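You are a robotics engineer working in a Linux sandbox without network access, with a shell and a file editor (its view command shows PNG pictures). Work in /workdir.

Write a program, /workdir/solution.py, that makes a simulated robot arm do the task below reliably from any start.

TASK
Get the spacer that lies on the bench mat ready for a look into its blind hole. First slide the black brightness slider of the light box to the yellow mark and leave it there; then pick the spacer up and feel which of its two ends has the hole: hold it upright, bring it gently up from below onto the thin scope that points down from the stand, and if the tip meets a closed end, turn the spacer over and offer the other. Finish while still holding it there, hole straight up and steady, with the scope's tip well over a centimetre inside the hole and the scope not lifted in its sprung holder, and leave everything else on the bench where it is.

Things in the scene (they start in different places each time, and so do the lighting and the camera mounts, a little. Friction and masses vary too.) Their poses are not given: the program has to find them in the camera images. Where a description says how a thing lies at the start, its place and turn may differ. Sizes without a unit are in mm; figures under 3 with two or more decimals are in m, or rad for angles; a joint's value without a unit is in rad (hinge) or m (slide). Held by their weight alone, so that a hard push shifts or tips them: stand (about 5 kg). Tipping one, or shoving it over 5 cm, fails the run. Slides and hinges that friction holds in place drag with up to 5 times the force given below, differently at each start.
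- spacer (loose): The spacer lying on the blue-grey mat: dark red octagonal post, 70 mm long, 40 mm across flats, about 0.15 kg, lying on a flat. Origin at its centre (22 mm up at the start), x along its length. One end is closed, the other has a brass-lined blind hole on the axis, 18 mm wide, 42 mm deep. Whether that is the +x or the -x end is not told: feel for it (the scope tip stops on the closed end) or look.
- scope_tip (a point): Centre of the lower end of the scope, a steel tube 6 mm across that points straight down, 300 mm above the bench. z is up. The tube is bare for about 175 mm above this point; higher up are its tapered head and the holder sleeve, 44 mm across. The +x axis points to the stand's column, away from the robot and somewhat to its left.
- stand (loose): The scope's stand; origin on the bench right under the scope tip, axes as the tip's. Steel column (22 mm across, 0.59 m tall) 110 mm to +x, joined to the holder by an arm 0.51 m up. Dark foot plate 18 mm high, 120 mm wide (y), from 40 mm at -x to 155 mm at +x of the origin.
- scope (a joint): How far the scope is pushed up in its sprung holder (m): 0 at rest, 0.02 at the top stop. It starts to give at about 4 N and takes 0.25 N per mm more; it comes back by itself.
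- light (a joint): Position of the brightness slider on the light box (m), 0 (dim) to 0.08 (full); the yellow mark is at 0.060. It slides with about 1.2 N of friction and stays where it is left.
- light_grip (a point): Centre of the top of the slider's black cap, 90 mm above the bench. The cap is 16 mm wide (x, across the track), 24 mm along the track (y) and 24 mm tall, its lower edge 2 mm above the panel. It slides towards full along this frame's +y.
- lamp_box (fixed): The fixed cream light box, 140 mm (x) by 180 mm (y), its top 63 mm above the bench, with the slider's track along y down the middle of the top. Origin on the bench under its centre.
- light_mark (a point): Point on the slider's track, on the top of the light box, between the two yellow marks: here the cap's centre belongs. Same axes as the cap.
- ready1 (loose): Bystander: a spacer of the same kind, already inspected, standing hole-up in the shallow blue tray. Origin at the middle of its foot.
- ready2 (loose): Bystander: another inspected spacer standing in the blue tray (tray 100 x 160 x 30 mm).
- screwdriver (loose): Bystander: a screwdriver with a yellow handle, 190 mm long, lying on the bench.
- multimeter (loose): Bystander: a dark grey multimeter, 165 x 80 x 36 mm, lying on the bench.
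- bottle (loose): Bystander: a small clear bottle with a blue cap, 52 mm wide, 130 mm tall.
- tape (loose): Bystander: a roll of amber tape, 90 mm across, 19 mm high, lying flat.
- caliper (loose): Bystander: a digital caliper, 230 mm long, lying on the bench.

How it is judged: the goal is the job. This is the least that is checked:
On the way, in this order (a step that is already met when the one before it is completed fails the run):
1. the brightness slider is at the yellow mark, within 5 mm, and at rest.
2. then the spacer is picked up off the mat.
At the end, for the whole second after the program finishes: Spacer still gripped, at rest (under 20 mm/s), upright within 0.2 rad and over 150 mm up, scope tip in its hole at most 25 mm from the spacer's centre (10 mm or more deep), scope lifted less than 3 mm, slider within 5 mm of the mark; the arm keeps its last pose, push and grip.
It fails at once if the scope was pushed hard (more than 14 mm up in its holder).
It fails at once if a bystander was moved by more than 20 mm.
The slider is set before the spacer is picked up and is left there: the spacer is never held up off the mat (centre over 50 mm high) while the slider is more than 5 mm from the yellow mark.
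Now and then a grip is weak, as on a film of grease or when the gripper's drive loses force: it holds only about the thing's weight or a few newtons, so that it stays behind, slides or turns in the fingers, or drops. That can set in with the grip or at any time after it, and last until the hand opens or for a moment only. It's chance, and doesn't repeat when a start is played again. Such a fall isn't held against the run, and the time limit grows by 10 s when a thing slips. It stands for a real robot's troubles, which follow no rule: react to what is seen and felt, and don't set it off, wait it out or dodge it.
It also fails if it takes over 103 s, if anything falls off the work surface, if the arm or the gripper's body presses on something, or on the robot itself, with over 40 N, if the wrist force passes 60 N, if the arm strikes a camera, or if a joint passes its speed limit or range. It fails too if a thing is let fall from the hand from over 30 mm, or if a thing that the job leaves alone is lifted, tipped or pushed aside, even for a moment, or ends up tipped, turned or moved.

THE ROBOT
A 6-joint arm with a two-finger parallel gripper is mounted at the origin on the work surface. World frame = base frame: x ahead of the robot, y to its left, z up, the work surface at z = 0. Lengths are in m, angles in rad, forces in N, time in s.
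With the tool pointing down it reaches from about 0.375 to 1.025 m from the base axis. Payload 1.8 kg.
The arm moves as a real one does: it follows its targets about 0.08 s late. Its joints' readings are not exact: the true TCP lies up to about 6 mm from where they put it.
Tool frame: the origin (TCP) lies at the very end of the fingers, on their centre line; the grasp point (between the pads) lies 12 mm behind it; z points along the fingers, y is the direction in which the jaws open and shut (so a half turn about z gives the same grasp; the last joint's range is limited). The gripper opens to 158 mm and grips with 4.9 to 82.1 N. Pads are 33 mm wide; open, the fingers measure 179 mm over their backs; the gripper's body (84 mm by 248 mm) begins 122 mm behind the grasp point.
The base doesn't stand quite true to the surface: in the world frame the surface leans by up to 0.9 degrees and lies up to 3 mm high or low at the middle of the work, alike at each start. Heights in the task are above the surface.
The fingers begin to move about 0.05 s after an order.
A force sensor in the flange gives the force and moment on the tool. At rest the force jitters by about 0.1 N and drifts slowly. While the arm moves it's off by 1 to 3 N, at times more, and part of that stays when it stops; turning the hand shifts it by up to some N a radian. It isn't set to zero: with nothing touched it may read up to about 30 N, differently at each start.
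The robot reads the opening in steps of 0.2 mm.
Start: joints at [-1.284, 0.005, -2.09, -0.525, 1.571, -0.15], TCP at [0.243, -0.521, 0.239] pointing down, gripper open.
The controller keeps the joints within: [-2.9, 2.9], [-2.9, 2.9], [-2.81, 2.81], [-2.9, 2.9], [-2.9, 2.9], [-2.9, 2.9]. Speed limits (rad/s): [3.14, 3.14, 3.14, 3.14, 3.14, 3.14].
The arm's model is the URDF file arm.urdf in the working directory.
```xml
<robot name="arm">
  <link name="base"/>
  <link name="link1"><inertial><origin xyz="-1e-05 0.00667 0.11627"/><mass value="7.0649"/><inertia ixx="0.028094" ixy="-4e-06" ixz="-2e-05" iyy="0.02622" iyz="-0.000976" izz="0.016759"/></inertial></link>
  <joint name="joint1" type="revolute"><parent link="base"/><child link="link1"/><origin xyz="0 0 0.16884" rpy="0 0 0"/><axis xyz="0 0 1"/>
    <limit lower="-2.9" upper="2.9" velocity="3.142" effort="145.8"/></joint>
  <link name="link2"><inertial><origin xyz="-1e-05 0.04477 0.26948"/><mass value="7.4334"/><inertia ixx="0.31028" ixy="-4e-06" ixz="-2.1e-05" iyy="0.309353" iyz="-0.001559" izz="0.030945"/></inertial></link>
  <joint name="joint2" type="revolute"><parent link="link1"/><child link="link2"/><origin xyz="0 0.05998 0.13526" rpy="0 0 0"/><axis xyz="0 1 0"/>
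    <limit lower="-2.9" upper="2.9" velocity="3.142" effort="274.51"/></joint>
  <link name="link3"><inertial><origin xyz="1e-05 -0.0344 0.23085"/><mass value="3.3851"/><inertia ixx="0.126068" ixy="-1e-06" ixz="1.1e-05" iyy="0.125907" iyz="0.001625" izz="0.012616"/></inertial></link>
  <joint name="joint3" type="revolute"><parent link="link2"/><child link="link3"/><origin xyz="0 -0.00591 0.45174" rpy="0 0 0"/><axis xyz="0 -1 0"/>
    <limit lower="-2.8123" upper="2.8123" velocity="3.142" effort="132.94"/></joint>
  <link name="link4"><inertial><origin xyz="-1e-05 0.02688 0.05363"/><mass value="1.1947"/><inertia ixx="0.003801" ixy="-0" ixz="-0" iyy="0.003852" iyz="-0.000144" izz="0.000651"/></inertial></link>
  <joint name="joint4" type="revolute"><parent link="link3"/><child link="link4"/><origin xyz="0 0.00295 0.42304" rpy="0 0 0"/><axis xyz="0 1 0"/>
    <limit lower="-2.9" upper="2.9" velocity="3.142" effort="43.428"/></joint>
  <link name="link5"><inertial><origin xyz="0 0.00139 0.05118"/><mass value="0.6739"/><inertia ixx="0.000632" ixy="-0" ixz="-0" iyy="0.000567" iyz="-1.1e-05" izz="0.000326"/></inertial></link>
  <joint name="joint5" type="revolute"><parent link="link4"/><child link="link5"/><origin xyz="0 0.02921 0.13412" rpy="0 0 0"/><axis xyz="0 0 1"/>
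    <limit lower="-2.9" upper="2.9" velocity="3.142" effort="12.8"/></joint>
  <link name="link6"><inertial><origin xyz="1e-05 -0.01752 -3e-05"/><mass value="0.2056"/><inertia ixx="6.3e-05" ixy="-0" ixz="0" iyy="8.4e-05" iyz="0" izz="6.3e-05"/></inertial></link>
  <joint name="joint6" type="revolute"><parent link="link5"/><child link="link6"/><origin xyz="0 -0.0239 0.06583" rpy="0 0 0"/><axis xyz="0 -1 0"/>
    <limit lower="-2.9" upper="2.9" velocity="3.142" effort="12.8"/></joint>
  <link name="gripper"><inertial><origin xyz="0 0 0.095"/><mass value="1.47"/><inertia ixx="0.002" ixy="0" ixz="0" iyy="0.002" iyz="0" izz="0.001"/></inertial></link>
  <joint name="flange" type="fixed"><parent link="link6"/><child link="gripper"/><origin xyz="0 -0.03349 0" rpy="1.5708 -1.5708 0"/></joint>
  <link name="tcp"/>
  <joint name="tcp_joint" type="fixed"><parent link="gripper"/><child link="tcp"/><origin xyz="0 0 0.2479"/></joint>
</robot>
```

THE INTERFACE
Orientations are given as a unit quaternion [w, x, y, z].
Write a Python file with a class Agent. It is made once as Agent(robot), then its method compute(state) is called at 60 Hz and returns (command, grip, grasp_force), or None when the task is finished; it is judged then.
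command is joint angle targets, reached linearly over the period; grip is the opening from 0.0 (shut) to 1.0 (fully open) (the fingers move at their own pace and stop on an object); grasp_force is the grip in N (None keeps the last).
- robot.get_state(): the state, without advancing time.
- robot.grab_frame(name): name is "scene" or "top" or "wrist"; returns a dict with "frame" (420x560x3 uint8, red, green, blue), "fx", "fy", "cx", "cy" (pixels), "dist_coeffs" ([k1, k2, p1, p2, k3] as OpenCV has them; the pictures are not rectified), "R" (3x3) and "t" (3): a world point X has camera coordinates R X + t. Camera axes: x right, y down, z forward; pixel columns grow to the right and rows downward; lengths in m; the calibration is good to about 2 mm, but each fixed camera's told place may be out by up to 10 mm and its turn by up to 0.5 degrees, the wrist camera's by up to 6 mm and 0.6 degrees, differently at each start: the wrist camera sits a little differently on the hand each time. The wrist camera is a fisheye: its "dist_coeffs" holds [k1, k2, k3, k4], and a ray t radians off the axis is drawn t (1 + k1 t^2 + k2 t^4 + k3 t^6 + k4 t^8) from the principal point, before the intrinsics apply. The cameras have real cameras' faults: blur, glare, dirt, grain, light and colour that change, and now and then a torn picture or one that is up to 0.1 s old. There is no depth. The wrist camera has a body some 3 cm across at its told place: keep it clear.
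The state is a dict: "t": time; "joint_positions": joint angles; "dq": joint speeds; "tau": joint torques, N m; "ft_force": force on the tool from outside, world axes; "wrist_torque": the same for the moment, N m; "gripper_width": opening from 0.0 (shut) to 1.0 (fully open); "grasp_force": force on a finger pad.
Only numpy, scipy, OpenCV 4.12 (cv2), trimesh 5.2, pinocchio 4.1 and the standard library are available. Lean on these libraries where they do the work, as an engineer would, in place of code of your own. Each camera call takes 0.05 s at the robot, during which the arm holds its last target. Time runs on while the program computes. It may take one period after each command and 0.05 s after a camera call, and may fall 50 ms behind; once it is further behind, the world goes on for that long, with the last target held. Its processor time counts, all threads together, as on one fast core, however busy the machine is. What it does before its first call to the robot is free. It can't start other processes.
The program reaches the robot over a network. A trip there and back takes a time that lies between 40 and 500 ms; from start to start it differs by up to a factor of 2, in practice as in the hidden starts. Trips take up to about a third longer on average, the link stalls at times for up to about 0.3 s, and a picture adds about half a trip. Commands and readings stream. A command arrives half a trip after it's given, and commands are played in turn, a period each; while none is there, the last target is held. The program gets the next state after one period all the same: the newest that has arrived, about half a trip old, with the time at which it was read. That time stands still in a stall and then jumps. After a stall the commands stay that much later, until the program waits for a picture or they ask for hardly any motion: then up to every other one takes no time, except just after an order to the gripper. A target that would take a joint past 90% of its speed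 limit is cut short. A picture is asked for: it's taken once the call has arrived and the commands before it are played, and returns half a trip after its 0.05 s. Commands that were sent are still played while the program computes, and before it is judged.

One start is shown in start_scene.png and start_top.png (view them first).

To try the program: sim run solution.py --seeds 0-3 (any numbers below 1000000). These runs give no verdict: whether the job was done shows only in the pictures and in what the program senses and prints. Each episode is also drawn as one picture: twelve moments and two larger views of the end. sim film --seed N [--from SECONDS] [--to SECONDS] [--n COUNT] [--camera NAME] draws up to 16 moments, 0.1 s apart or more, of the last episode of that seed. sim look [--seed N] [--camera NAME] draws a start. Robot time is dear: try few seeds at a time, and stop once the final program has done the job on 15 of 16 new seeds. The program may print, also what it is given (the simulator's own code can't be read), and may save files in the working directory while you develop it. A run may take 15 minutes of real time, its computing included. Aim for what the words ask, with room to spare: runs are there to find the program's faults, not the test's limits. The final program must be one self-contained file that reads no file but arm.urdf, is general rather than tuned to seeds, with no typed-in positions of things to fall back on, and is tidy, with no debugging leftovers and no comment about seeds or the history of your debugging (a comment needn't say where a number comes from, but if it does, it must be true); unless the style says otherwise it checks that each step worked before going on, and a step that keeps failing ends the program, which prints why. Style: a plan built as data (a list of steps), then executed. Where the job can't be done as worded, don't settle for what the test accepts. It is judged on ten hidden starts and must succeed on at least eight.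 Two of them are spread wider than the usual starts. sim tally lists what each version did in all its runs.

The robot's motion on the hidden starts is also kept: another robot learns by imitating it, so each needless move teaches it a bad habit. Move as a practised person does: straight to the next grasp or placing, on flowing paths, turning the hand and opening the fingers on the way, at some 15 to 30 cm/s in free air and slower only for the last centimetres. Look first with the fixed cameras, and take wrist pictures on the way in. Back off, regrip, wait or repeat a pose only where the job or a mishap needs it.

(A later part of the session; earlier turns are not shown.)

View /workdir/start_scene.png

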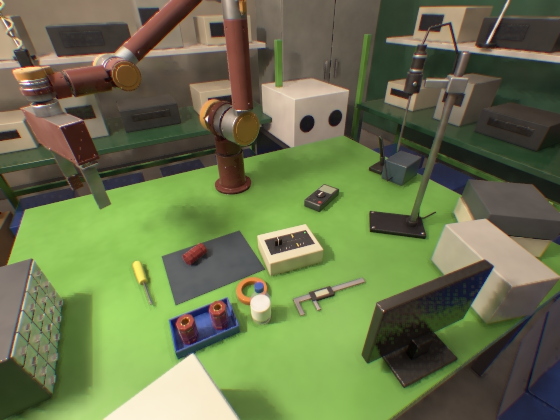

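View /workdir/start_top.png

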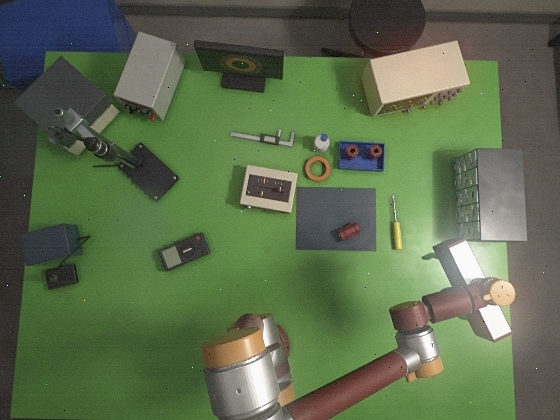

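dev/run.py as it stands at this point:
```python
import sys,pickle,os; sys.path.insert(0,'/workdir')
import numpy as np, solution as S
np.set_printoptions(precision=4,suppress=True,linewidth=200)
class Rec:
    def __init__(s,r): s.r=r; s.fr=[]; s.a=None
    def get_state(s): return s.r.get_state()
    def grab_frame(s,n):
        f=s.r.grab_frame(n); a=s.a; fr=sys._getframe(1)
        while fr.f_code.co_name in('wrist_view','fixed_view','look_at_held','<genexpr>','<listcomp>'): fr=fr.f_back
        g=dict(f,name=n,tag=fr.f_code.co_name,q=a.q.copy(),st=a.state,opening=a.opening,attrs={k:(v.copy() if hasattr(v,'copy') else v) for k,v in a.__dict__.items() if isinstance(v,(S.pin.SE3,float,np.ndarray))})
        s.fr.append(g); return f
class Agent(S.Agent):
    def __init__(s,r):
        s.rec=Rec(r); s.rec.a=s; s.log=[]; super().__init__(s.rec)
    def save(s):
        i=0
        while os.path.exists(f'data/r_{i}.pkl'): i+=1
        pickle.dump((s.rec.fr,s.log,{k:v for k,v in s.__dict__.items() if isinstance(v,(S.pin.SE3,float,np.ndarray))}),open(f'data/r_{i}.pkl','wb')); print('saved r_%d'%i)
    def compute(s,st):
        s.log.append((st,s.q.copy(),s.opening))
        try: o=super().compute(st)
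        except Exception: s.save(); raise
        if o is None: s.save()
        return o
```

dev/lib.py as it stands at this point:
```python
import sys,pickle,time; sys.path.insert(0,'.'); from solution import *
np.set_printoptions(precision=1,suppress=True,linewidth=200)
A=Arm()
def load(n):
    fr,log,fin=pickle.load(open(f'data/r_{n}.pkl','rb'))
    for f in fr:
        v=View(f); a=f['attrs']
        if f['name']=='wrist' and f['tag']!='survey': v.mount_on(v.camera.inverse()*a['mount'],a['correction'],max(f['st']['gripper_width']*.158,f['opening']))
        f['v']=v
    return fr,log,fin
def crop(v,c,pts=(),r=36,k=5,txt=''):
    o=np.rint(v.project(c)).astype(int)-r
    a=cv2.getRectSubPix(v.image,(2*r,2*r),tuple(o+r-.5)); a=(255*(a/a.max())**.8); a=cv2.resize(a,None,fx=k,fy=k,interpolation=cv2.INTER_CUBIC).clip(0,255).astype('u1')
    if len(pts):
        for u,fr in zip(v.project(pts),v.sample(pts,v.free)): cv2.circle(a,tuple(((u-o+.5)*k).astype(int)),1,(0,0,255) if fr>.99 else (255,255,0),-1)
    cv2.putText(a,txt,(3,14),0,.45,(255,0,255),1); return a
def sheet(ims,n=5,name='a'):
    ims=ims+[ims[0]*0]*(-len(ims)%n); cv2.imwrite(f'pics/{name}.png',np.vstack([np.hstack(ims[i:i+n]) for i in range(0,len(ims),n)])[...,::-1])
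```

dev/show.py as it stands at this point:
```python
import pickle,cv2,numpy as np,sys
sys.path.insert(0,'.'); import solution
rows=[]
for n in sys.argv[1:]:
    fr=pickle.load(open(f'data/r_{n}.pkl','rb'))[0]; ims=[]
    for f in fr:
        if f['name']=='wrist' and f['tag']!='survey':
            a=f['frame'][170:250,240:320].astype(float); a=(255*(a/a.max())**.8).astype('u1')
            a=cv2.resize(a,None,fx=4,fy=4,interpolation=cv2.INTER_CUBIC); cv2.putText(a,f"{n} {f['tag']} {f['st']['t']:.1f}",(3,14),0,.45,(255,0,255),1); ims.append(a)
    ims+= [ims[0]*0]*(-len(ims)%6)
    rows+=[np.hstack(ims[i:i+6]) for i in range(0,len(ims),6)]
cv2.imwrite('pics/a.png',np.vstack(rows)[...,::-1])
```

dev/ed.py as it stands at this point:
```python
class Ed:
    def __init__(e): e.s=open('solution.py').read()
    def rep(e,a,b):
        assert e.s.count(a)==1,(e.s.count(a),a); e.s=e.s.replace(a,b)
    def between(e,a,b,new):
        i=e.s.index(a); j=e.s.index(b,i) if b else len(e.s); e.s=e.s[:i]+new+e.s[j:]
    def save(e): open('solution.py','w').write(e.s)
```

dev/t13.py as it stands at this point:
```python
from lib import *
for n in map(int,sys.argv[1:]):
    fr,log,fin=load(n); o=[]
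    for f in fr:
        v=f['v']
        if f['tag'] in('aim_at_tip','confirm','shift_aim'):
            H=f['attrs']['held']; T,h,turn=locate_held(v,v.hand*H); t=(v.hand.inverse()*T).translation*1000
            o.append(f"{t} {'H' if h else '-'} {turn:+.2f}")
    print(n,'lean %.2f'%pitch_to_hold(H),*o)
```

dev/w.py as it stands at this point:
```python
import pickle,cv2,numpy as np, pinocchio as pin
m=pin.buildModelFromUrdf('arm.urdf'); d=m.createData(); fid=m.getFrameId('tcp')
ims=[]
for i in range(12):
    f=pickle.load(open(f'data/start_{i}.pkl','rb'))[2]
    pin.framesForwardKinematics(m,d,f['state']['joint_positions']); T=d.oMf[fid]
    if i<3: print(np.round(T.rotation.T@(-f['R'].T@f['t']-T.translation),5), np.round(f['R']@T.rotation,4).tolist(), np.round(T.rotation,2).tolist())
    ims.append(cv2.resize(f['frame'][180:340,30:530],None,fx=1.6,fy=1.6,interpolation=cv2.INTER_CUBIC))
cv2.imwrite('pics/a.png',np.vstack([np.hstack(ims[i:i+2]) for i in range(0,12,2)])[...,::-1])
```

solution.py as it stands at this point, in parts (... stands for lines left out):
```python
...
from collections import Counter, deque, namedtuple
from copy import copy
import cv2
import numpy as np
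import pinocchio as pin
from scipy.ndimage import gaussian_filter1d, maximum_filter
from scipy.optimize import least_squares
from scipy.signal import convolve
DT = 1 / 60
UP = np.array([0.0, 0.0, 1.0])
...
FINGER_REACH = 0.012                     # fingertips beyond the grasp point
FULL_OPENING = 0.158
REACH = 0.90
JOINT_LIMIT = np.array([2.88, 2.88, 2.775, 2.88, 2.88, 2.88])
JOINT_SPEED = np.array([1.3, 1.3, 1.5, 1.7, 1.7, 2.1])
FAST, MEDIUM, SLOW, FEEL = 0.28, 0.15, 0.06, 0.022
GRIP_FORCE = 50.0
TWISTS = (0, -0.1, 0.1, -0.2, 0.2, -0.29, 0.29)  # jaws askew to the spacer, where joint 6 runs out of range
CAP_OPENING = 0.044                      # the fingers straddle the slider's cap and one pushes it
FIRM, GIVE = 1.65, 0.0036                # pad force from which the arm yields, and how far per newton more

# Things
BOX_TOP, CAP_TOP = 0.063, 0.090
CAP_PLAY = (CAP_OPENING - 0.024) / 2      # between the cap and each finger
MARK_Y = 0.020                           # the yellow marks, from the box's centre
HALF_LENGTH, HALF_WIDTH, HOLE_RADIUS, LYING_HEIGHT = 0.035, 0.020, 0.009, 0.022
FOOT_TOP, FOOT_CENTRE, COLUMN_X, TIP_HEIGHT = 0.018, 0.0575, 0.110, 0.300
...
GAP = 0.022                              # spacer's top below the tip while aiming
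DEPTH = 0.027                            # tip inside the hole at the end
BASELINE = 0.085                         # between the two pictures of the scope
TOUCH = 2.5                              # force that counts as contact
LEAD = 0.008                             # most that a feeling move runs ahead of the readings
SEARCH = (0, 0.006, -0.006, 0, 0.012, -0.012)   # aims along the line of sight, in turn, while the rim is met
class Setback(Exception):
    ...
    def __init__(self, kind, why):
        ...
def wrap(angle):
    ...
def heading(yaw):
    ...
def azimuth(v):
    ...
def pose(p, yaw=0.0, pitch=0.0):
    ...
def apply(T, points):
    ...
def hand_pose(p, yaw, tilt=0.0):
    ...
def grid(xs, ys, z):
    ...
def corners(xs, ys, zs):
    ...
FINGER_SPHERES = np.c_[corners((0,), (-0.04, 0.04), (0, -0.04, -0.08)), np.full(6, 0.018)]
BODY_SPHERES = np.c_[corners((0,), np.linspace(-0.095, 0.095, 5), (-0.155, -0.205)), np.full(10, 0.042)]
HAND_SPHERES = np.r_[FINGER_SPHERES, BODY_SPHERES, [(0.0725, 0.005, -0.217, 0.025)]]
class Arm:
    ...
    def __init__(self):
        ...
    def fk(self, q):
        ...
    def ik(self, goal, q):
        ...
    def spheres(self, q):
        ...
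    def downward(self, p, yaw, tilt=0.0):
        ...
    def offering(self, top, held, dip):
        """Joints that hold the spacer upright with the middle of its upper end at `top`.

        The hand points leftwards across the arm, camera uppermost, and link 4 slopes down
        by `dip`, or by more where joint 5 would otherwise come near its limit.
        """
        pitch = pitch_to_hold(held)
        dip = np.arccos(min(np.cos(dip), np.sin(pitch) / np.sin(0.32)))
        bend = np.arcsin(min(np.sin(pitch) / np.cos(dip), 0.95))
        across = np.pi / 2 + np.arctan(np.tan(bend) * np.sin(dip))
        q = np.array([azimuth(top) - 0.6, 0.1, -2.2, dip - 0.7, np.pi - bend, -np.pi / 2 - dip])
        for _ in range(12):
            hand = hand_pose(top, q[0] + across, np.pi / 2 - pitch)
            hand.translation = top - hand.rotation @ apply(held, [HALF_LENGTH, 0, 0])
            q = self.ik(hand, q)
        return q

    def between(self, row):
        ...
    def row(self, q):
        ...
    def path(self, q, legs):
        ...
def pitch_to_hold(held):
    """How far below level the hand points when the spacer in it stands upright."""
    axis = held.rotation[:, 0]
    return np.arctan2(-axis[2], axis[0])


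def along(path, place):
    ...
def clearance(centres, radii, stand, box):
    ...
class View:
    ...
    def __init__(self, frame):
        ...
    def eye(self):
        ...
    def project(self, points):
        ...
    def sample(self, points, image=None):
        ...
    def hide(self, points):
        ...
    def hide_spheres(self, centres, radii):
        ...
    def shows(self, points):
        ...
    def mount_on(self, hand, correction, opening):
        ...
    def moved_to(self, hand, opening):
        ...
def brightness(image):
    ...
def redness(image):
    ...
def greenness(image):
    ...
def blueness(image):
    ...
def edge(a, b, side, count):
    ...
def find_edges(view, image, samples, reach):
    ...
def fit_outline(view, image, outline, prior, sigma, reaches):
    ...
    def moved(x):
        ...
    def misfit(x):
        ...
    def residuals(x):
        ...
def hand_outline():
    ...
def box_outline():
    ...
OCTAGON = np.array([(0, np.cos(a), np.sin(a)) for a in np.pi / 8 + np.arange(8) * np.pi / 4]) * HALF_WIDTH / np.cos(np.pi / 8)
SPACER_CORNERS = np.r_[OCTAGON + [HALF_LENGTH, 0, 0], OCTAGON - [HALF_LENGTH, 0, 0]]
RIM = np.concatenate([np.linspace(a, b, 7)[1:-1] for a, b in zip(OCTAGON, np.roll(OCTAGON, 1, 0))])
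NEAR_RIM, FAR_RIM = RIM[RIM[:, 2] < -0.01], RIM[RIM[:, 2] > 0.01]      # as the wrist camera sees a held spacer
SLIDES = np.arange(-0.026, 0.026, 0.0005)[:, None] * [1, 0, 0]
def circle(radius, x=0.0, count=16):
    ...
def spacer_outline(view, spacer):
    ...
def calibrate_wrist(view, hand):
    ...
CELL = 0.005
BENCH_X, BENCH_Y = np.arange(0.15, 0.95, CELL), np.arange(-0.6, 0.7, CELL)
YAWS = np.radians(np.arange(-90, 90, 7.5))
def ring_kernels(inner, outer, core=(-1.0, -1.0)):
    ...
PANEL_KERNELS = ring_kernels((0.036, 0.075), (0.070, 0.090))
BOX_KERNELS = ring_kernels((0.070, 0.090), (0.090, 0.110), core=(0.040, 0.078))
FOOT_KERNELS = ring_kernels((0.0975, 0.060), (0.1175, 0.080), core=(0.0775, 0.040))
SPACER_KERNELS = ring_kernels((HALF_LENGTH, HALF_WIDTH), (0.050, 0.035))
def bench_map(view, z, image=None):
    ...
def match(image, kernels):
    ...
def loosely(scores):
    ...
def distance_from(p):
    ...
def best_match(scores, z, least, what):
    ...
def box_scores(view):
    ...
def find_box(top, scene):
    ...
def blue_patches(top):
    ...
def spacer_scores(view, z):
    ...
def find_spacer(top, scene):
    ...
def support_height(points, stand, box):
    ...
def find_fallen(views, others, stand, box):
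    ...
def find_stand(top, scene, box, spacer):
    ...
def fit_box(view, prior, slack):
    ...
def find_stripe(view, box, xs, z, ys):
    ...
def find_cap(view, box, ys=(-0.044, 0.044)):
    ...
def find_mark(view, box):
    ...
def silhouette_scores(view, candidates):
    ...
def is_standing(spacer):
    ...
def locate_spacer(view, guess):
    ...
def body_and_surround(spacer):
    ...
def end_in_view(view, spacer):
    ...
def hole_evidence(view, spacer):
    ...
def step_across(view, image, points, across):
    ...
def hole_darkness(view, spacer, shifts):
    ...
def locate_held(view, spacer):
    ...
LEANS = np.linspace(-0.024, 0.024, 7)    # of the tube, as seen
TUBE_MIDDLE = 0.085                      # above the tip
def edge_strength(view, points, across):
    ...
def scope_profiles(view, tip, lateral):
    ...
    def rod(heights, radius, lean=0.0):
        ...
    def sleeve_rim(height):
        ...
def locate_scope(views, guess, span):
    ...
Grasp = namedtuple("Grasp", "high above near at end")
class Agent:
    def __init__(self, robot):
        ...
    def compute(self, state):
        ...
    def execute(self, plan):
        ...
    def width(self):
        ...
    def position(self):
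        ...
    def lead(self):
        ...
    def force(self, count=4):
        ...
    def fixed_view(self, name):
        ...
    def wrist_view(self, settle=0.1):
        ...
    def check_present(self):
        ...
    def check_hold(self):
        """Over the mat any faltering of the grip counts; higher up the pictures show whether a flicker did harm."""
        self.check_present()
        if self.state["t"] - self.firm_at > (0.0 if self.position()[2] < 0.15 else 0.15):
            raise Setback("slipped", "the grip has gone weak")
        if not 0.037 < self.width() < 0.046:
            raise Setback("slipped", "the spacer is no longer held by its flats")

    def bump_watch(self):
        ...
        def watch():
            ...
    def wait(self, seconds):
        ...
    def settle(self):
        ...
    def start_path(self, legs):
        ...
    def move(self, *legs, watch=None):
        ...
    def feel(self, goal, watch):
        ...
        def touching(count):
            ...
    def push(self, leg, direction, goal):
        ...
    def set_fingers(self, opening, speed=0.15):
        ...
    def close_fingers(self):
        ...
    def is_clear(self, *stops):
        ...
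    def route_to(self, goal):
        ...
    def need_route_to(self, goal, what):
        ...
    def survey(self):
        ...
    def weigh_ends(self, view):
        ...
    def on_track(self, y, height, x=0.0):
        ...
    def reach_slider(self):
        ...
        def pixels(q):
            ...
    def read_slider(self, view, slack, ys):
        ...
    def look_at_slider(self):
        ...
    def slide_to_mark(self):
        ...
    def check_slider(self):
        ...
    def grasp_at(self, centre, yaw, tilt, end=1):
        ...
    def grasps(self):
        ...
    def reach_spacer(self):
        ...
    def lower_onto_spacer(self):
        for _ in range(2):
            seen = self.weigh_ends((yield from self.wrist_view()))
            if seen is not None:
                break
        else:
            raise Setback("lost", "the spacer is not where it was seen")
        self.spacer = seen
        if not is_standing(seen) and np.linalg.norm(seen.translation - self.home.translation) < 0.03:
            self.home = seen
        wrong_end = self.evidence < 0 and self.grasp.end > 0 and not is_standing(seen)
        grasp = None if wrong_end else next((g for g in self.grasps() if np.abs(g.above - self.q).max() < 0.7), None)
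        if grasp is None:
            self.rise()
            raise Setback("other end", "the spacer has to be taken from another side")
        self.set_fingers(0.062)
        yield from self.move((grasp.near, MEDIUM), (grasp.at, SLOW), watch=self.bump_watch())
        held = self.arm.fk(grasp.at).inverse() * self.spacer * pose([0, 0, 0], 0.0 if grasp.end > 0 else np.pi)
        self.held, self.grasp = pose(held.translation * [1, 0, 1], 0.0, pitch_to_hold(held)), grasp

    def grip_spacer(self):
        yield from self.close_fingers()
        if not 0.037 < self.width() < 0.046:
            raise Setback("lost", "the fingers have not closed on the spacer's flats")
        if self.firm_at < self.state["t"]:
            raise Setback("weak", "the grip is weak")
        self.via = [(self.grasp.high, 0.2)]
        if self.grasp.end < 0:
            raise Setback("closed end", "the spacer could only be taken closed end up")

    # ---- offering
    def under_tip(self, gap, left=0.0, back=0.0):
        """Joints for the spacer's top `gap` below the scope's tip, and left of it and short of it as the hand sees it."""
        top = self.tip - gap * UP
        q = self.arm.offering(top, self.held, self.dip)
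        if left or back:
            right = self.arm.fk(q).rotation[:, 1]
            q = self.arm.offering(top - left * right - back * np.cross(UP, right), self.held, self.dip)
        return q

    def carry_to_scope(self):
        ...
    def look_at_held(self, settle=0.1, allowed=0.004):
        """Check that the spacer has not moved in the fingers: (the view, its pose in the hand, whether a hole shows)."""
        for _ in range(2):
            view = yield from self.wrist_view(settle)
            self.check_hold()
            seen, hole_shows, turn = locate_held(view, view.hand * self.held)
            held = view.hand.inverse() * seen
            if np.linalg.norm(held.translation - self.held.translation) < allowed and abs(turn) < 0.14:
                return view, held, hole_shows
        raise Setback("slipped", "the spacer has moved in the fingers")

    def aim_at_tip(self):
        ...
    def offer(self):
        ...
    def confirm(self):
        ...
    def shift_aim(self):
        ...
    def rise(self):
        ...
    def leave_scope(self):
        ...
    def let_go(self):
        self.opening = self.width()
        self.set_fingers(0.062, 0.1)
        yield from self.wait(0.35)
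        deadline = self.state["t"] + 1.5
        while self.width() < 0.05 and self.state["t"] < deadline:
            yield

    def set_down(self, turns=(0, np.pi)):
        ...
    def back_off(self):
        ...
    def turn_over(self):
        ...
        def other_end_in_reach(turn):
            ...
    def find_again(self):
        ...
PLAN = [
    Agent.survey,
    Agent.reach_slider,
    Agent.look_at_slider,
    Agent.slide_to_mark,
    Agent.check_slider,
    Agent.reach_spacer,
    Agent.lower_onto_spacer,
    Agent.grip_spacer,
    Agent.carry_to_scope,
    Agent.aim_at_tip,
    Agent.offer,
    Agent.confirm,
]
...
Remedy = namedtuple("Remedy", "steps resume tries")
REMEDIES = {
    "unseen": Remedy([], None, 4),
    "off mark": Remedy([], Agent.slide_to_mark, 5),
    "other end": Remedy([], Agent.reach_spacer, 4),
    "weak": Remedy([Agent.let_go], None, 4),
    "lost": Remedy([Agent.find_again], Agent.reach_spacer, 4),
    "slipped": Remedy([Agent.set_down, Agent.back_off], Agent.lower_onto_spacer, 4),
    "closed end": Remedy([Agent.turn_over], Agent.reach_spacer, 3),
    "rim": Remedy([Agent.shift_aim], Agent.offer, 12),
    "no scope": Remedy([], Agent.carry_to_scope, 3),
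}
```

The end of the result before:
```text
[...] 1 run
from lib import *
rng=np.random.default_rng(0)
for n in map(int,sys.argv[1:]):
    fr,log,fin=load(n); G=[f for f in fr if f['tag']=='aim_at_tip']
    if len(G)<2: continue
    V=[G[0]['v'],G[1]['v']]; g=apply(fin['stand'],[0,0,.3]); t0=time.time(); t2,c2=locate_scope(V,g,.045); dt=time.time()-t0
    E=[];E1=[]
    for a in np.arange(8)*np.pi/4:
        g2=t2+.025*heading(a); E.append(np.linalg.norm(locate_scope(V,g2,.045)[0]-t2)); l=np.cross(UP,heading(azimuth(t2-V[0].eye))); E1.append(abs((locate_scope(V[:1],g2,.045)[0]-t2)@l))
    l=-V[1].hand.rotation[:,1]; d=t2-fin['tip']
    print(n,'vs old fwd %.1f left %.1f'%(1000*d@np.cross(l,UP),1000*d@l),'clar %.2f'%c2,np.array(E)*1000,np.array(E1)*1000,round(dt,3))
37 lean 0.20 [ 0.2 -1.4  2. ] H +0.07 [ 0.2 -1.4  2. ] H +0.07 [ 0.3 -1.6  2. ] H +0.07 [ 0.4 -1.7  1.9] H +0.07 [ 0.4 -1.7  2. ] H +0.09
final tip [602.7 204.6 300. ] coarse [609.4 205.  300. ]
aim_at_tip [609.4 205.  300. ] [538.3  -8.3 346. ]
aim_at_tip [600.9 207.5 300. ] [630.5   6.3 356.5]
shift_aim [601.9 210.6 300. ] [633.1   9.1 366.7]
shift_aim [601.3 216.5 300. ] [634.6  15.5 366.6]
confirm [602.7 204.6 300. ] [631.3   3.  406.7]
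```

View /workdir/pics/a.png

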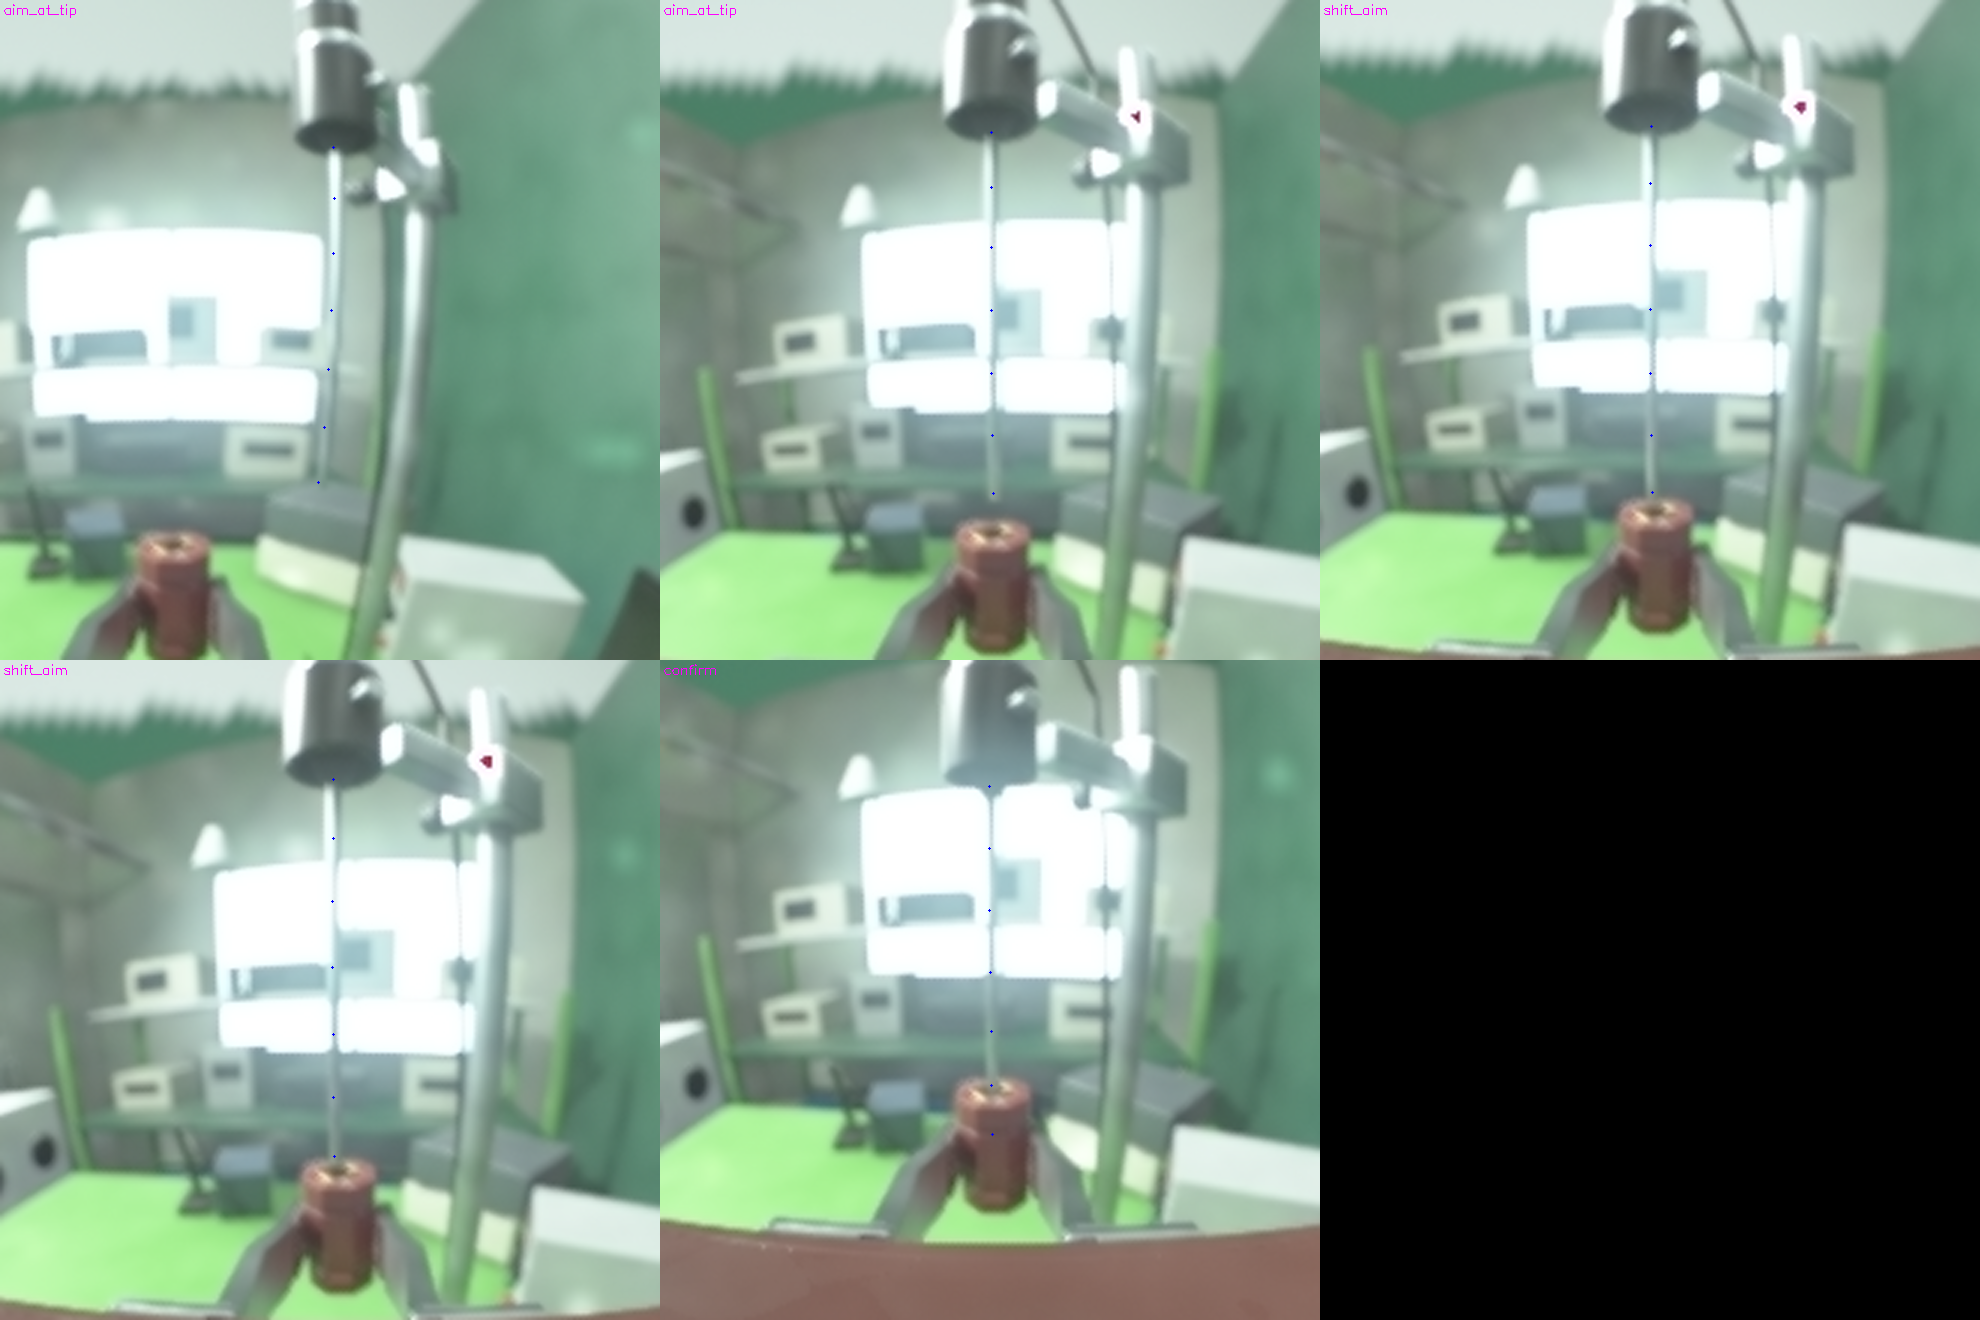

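```bash
cd /workdir && sim run solution.py --seeds 58-61 2>&1 | grep -v drawn
```

```bash
cd /workdir && sim run solution.py --seeds 62-65 2>&1 | grep -v drawn; ls -t pics | head -30
```

```text
seed 58: ran (23.37 s, 0.53 s of it while the program computed)
  peaks (forces smoothed over 0.04 s; joint_speed as a share of its limit): {'wrist_N': 7.34, 'joint_speed': 0.58}
  printed:
    The slider is 1.5 mm from the mark.
    Done: the spacer is on the scope, hole up.
seed 59: ran (20.99 s, 0.56 s of it while the program computed)
  peaks (forces smoothed over 0.04 s; joint_speed as a share of its limit): {'wrist_N': 5.78, 'joint_speed': 0.72}
  printed:
    The slider is 0.7 mm from the mark.
    Done: the spacer is on the scope, hole up.
seed 60: ran (22.93 s, 0.55 s of it while the program computed)
  peaks (forces smoothed over 0.04 s; joint_speed as a share of its limit): {'wrist_N': 7.12, 'joint_speed': 0.68}
  printed:
    The slider is 0.4 mm from the mark.
    Done: the spacer is on the scope, hole up.
seed 61: ran (21.61 s, 0.53 s of it while the program computed)
  peaks (forces smoothed over 0.04 s; joint_speed as a share of its limit): {'wrist_N': 7.66, 'joint_speed': 0.68}
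  printed:
    The slider is 0.9 mm from the mark.
    Done: the spacer is on the scope, hole up.
4 run
```

```text
seed 62: ran (21.29 s, 0.54 s of it while the program computed)
  peaks (forces smoothed over 0.04 s; joint_speed as a share of its limit): {'wrist_N': 5.8, 'joint_speed': 0.7}
  printed:
    The slider is 0.2 mm from the mark.
    Done: the spacer is on the scope, hole up.
seed 63: ran (22.54 s, 0.54 s of it while the program computed)
  peaks (forces smoothed over 0.04 s; joint_speed as a share of its limit): {'wrist_N': 5.45, 'joint_speed': 0.68}
  printed:
    The slider is 1.7 mm from the mark.
    Done: the spacer is on the scope, hole up.
seed 64: ran (20.72 s, 0.54 s of it while the program computed)
  peaks (forces smoothed over 0.04 s; joint_speed as a share of its limit): {'wrist_N': 8.68, 'joint_speed': 0.67}
  printed:
    The slider is 0.2 mm from the mark.
    Done: the spacer is on the scope, hole up.
seed 65: ran (21.38 s, 0.55 s of it while the program computed)
  peaks (forces smoothed over 0.04 s; joint_speed as a share of its limit): {'wrist_N': 4.31, 'joint_speed': 0.47}
  printed:
    The slider is 0.4 mm from the mark.
    Done: the spacer is on the scope, hole up.
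4 run
film_77_65.png
film_77_64.png
film_77_63.png
film_77_62.png
film_73_61.png
film_73_60.png
film_73_59.png
film_73_58.png
a.png
film_69_54.png
film_68_57.png
film_68_56.png
film_68_55.png
film_68_54.png
film_64_53.png
film_64_52.png
film_64_51.png
film_64_50.png
film_60_45.png
film_59_45.png
film_58_105.png
film_57_116.png
look_3.png
film_56_45.png
film_55_47.png
film_55_46.png
film_55_45.png
film_55_44.png
film_51_43.png
film_51_42.png
```

```bash
cd /workdir && for s in $(seq 50 65); do p=$(sim film --seed $s --n 2 --from 10 --camera top | sed 's/picture: //'); mv $p data/top_$s.png; done; python - <<'E'
import cv2,glob,numpy as np
ims=[]
for s in range(50,66):
    f=sorted(glob.glob(f'pics/film_[67]*_{s}.png'))[0]; a=cv2.imread(f)
    w=cv2.resize(a[675+185:675+265,260:340],(240,240),interpolation=cv2.INTER_CUBIC)
    t=cv2.imread(f'data/top_{s}.png')[:,:600]
    g=t.astype(int); m=cv2.blur(((g.min(-1)>130)&(g[...,2]>=g[...,1])).astype('f4'),(45,45)); m[:190]=0; m[300:]=0; m[:,:220]=0; m[:,340:]=0
    y,x=np.unravel_index(m.argmax(),m.shape)
    b=cv2.resize(t[y-40:y+40,x-40:x+40],(240,240),interpolation=cv2.INTER_CUBIC)
    cv2.putText(w,str(s),(3,16),0,.6,(255,0,255),2); ims.append(np.hstack([w,b]))
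cv2.imwrite('pics/a.png',np.vstack([np.hstack(ims[i:i+4]) for i in range(0,16,4)]))
E
sim tally; md5sum solution.py
```

View /workdir/pics/a.png

```text
version 1, dev/grab.py: 12 runs, on seeds 0-11; peak wrist force 0 N, highest fall 0 mm, largest shift of a thing to be left alone 0 mm
version 2, dev/ex1.py: 2 runs, on seeds 0-1; peak wrist force 3 N, highest fall 0 mm, largest shift of a thing to be left alone 0 mm
version 3, dev/run.py: 2 runs, on seeds 0-1; peak wrist force 24 N, highest fall 0 mm, largest shift of a thing to be left alone 0 mm
version 4, dev/truth.py: 10 runs, on seeds 2-11; peak wrist force 24 N, highest fall 0 mm, largest shift of a thing to be left alone 0 mm
version 5, dev/run.py: 17 runs, on seeds 6-8,20-25,30-37; peak wrist force 19 N, highest fall 0 mm, largest shift of a thing to be left alone 0 mm
version 6, dev/inj.py: 4 runs, on seeds 12-15; peak wrist force 8 N, highest fall 149 mm, largest shift of a thing to be left alone 44 mm
version 7, solution.py: 8 runs, on seeds 40-47; peak wrist force 7 N, highest fall 0 mm, largest shift of a thing to be left alone 0 mm
version 8, dev/run.py: 5 runs, on seeds 45,54,105,116; peak wrist force 7 N, highest fall 0 mm, largest shift of a thing to be left alone 0 mm
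version 9, solution.py: 1 runs, on seeds 45; peak wrist force 7 N, highest fall 0 mm, largest shift of a thing to be left alone 0 mm
version 10, solution.py as it stands: 16 runs, on seeds 50-65; peak wrist force 9 N, highest fall 0 mm, largest shift of a thing to be left alone 0 mm
3167a37a80b4bcf3dd44b48b7901181e  solution.py
```

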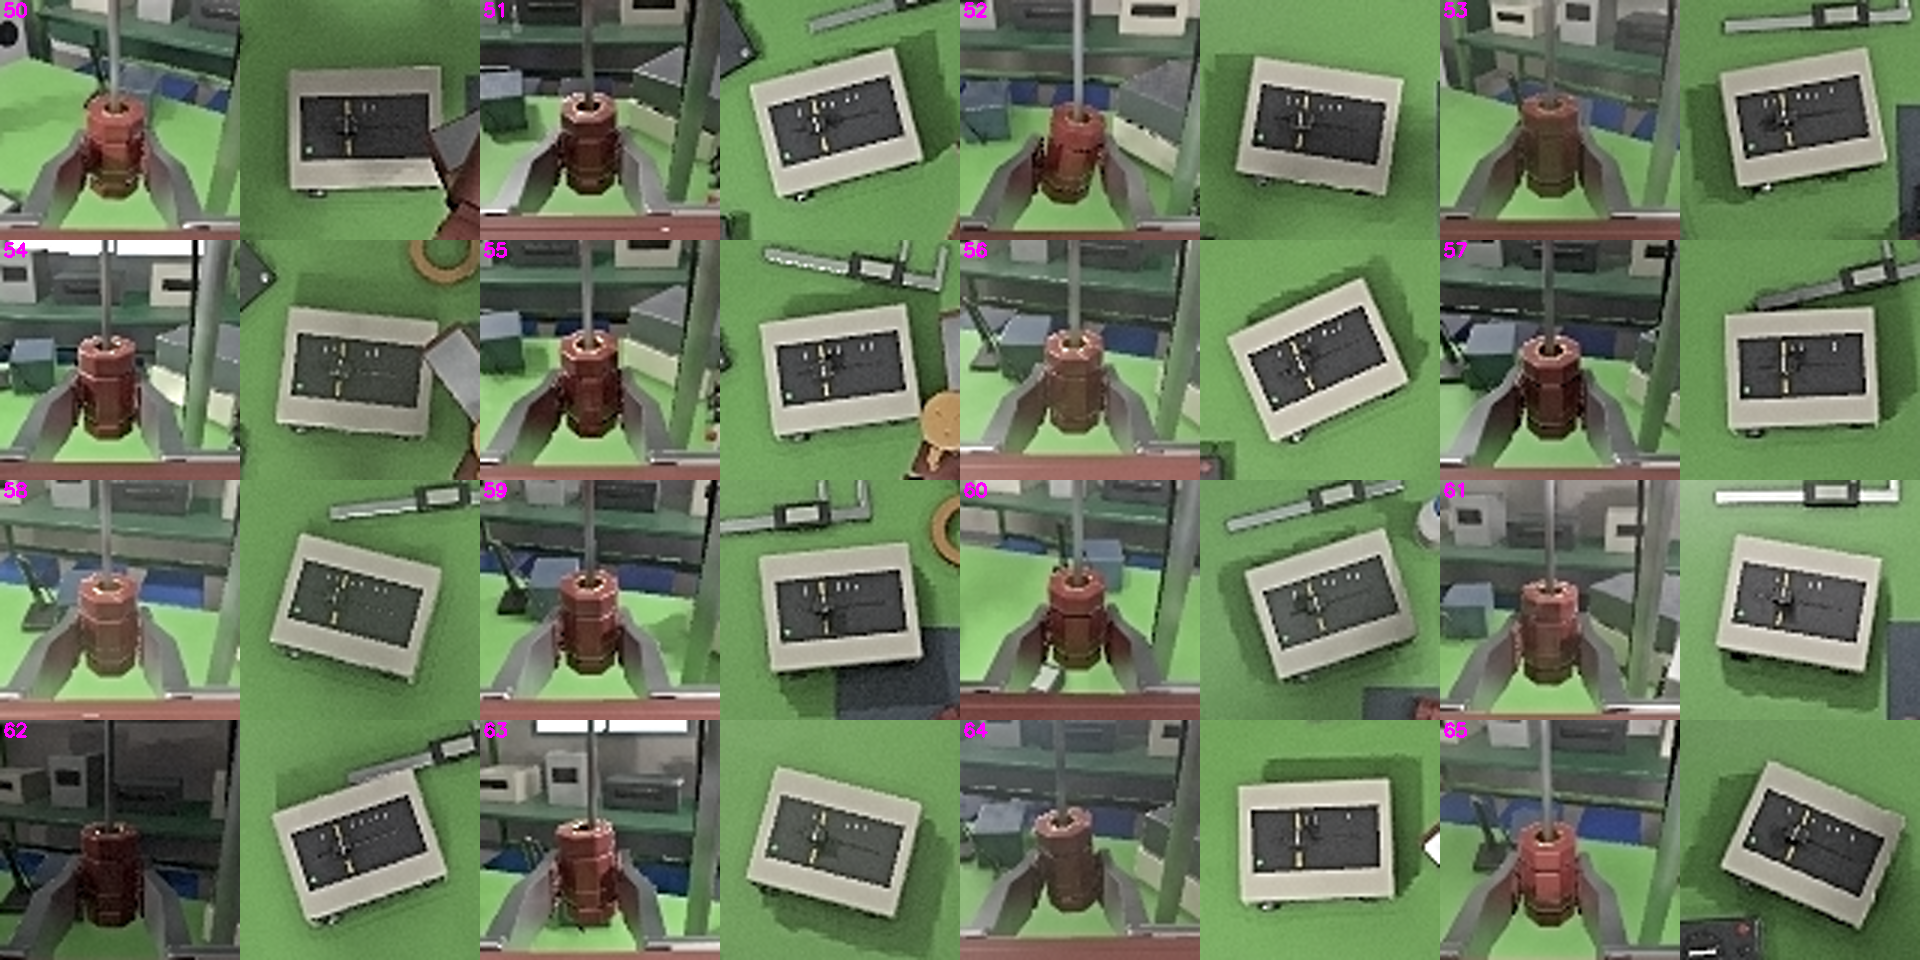

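```bash
cd /workdir && sim run dev/run.py --seeds 52 2>&1 | tail -5; cat > dev/t29.py <<'E'
from lib import *
for n in map(int,sys.argv[1:]):
    fr,log,fin=load(n); F=[f for f in fr if f['tag']=='lower_onto_spacer']
    if not F: continue
    sp=fin['spacer']; i=max(i for i,(st,q,o) in enumerate(log) if A.fk(q).translation[2]<.026)
    q=log[i][1]; h=A.fk(q); tw=np.arcsin(h.rotation[:,1]@sp.rotation[:,0])
    print(n,'twist %+.2f q6 %+.2f'%(tw,q[5]),'width at grip %.1f end %.1f'%(log[i][0]['gripper_width']*158,log[-1][0]['gripper_width']*158),'held y %.1f'%(fin['held'].translation[1]*1000),'lean %.2f'%pitch_to_hold(fin['held']))
E
python dev/t29.py $(seq 12 38); python dev/show.py 38
```

View /workdir/pics/a.png

```text
    The slider is 0.9 mm from the mark.
    Done: the spacer is on the scope, hole up.
    saved r_38
seed 52 drawn, picture: /workdir/pics/film_78_52.png
1 run
12 twist +0.00 q6 -2.40 width at grip 39.8 end 39.8 held y -0.7 lean 0.35
13 twist -0.00 q6 +0.43 width at grip 39.8 end 39.8 held y -0.9 lean 0.35
14 twist +0.00 q6 +2.03 width at grip 39.8 end 39.8 held y 0.2 lean 0.35
15 twist -0.00 q6 +0.84 width at grip 39.8 end 39.8 held y 0.2 lean 0.35
16 twist -0.00 q6 +0.88 width at grip 39.8 end 39.8 held y -0.0 lean 0.35
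17 twist -0.00 q6 +0.49 width at grip 40.0 end 40.0 held y -0.9 lean 0.35
18 twist +0.00 q6 +1.90 width at grip 40.2 end 40.2 held y -1.3 lean 0.35
19 twist +0.00 q6 +2.01 width at grip 39.8 end 39.8 held y -0.1 lean 0.35
20 twist -0.00 q6 -2.74 width at grip 39.8 end 39.8 held y -0.2 lean 0.35
21 twist +0.00 q6 +2.46 width at grip 39.8 end 39.8 held y 0.3 lean 0.13
22 twist -0.00 q6 -1.26 width at grip 39.8 end 39.8 held y -0.6 lean 0.35
23 twist -0.00 q6 +0.98 width at grip 39.8 end 39.8 held y -0.6 lean 0.35
24 twist -0.00 q6 -1.16 width at grip 39.8 end 39.8 held y -0.4 lean 0.35
25 twist +0.00 q6 -0.27 width at grip 39.8 end 39.8 held y -0.3 lean 0.35
26 twist -0.00 q6 -1.86 width at grip 39.8 end 39.8 held y 0.2 lean 0.35
27 twist -0.00 q6 -1.98 width at grip 40.4 end 40.4 held y -0.8 lean 0.35
28 twist -0.00 q6 -1.95 width at grip 39.8 end 39.8 held y 0.7 lean 0.35
29 twist +0.00 q6 -0.66 width at grip 39.8 end 39.8 held y -0.2 lean 0.35
30 twist -0.10 q6 -2.82 width at grip 41.2 end 41.2 held y -3.4 lean 0.28
31 twist +0.00 q6 +1.40 width at grip 40.0 end 40.0 held y -0.3 lean 0.35
32 twist -0.00 q6 -2.01 width at grip 39.8 end 39.8 held y -0.4 lean 0.35
34 twist +0.00 q6 -1.15 width at grip 39.8 end 39.8 held y -0.2 lean 0.35
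35 twist +0.00 q6 -0.74 width at grip 39.8 end 39.8 held y 0.4 lean 0.35
36 twist -0.00 q6 +1.09 width at grip 40.2 end 40.2 held y -2.1 lean 0.35
37 twist -0.00 q6 -2.70 width at grip 39.8 end 39.8 held y -1.4 lean 0.20
38 twist +0.20 q6 +2.84 width at grip 44.7 end 44.7 held y 5.3 lean 0.35
```

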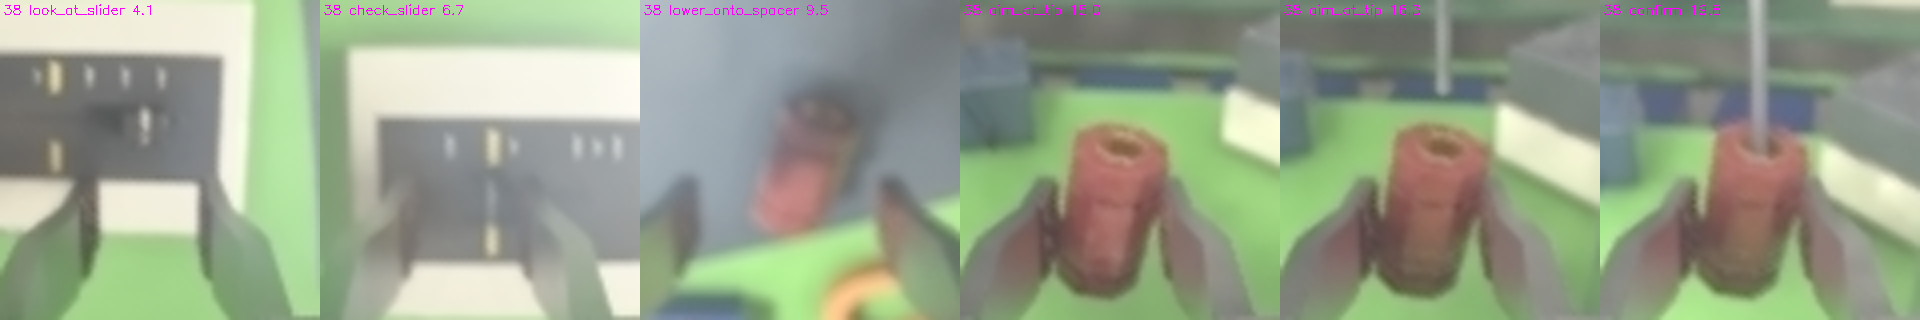

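```bash
cd /workdir && cp solution.py dev/v10.py && python - <<'E'
import sys; sys.path.insert(0,'dev')
from ed import Ed
e=Ed()
e.rep("CAP_OPENING = 0.044 ","PAD_SPAN = 0.030                         # extra opening per radian that the spacer sits askew between the pads\nCAP_OPENING = 0.044 ")
e.rep("""            hand = hand_pose(top, q[0] + across, np.pi / 2 - pitch)
""","""            hand = hand_pose(top, q[0] + across, np.pi / 2 - pitch) * pose([0, 0, 0], -skew_of(held))
""")
e.rep('''    axis = held.rotation[:, 0]
    return np.arctan2(-axis[2], axis[0])
''','''    return np.arcsin(-held.rotation[2, 0])


def skew_of(held):
    """How far the spacer is turned about the fingers' direction from lying flat on the pads."""
    return azimuth(held.rotation[:, 0])
''')
e.rep('''        if not 0.037 < self.width() < 0.046:
            raise Setback("slipped", "the spacer is no longer held by its flats")''','''        if abs(self.width() - self.held_width) > 0.002:
            raise Setback("slipped", "the spacer has twisted between the pads")''')
e.rep("pose(held.translation * [1, 0, 1], 0.0, pitch_to_hold(held))","pose(held.translation * [1, 0, 1], skew_of(held), pitch_to_hold(held))")
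e.rep('''    def grip_spacer(self):
        yield from self.close_fingers()
        if not 0.037 < self.width() < 0.046:
''','''    def grip_spacer(self):
        """Friction can lock the spacer askew between the pads; the opening tells how much of the skew is left."""
        yield from self.close_fingers()
        self.held_width = self.width()
        if not 0.037 < self.held_width < 0.051:
''')
e.rep('''        self.via = [(self.grasp.high, 0.2)]
''','''        most = max(self.held_width - 2 * HALF_WIDTH, 0.0) / PAD_SPAN
        self.held = pose(self.held.translation, np.clip(skew_of(self.held), -most, most), pitch_to_hold(self.held))
        self.via = [(self.grasp.high, 0.2)]
''')
e.rep("right = self.arm.fk(q).rotation[:, 1]","right = heading(azimuth(self.arm.fk(q).rotation[:, 1]))")
e.rep('''            if np.linalg.norm(held.translation - self.held.translation) < allowed and abs(turn) < 0.14:
''','''            straight = abs(turn) < 0.14 and abs(held.translation[1]) < 0.0045
            if straight and np.linalg.norm(held.translation - self.held.translation) < allowed:
''')
e.rep("self.width() < 0.05 and","self.width() < 0.056 and")
e.save()
E
cat dev/sweep.py | head -50; sim run dev/run.py --seeds 52 2>&1 | tail -6; python dev/t29.py 39; python dev/t13.py 39; python dev/show.py 39
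```

View /workdir/pics/a.png

```text
from lib import *
import solution as S
from collections import Counter
fr,log,fin=load(14); rng=np.random.default_rng(int(sys.argv[2])); mode=sys.argv[1]
class R:
    def get_state(s): return dict(log[0][0])
C=Counter(); W=[]
def drive(a,g,tag,st):
    t0=time.time(); qs=[a.q]; first=None
    for _ in g:
        if first is None: first=time.time()-t0
        qs.append(a.q); a.state['joint_positions']=a.q; a.state['t']+=1/60
    qs=np.array(qs); cl=min(clearance(*a.arm.spheres(q),a.stand,a.box) for q in qs[::5])
    st[tag]=(first or 0,len(qs)/60,cl,np.abs(np.diff(qs,axis=0)).max()*60,np.abs(qs).max(0))
for i in range(120):
    a=Agent(R()); a.mount=fin['mount']; a.state.update(gripper_width=.253,grasp_force=50); a.firm_at=1e9; st={}
    while 1:
        a.box=pose([rng.uniform(.42,.66),rng.uniform(-.05,.12),0],rng.uniform(-.6,.6)); a.stand=pose([rng.uniform(.41,.68),rng.uniform(.15,.41),0],rng.uniform(.25,1.05))
        if np.linalg.norm(a.box.translation-a.stand.translation)>.21 and np.linalg.norm(a.box.translation-apply(a.stand,[.1,0,0]))>.22: break
    a.home=a.spacer=pose([rng.uniform(.36,.53),rng.uniform(-.35,-.14),.022],rng.uniform(-np.pi,np.pi)); a.evidence=1
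    tag='slider'
    try:
        if mode=='norm':
            drive(a,a.move((a.on_track(-.02,.14,-.028),FAST)),'slider',st); drive(a,a.move((a.on_track(-.02,.09),FAST),(a.on_track(.03,.09),FAST)),'push',st); a.via=[(a.on_track(.03,.145),MEDIUM)]
        else:
            a.held=pose([0,0,0],0,.35); a.tip=apply(a.stand,[0,0,.3]); a.dip=.9; a.q=a.under_tip(.045,.03,.05)
            p=a.stand.translation+np.r_[rng.normal(0,.07,2),0]; z=support_height(p,a.stand,a.box)
            a.spacer=pose(p+(z+.022)*UP,rng.uniform(-3.14,3.14)) if mode=='fall' else pose(p+(z+.035)*UP,0,rng.choice([-1,1])*np.pi/2)
        tag='reach'; drive(a,a.reach_spacer(),tag,st)
        t0=time.time(); g=next((g for g in a.grasps() if np.abs(g.above-a.q).max()<.7),None); st['opt']=(time.time()-t0,0,1,0,np.zeros(6))
        if g is None: C['regrasp']+=1; continue
        held=a.arm.fk(g.at).inverse()*a.spacer*pose([0,0,0],0 if g.end>0 else np.pi); a.held=pose(held.translation*[1,0,1],0,pitch_to_hold(held)); a.q=a.state['joint_positions']=g.at; a.via=[(g.high,.2)]
        C['lean %.2f end %d'%(pitch_to_hold(held),g.end)]+=1
        if g.end>0:
            tag='carry'; drive(a,a.carry_to_scope(),tag,st); C['dip %.2f'%a.dip]+=1
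            tag='offer'; drive(a,a.move((a.under_tip(.022),.2),(a.under_tip(-.027),.1)),tag,st)
        a.forces.append(np.zeros(3)); tag='down'; drive(a,a.turn_over(),tag,st); tag='again'; drive(a,a.reach_spacer(),tag,st); C['again end %d'%a.grasp.end]+=1
    except Setback as e: C[tag+str(e)]+=1; print(tag,e,a.spacer.translation*1000,round(azimuth(a.spacer.rotation[:,0]),2),a.stand.translation*1000,round(azimuth(a.stand.rotation[:,0]),2))
    W.append(st)
print(sorted(C.items()))
for k in('slider','push','reach','opt','carry','offer','down'):
    X=[w[k] for w in W if k in w]
    if X: print(k,'cpu med %.2f max %.2f'%(np.median([x[0] for x in X]),max(x[0] for x in X)),'T max %.1f'%max(x[1] for x in X),'clear',np.sort([x[2] for x in X])[:5]*1000,'speed %.1f'%max(x[3] for x in X),np.max([x[4] for x in X],0).round(2).tolist())
  printed:
    The slider is 0.9 mm from the mark.
    Done: the spacer is on the scope, hole up.
    saved r_39
seed 52 drawn, picture: /workdir/pics/film_79_52.png
1 run
39 twist +0.20 q6 +2.85 width at grip 44.7 end 44.7 held y 1.5 lean 0.34
39 lean 0.34 [-2.9  1.2  3.1] H -0.04 [-2.9  1.5  3.1] H -0.04 [-2.   1.7  2.7] - +0.00
```

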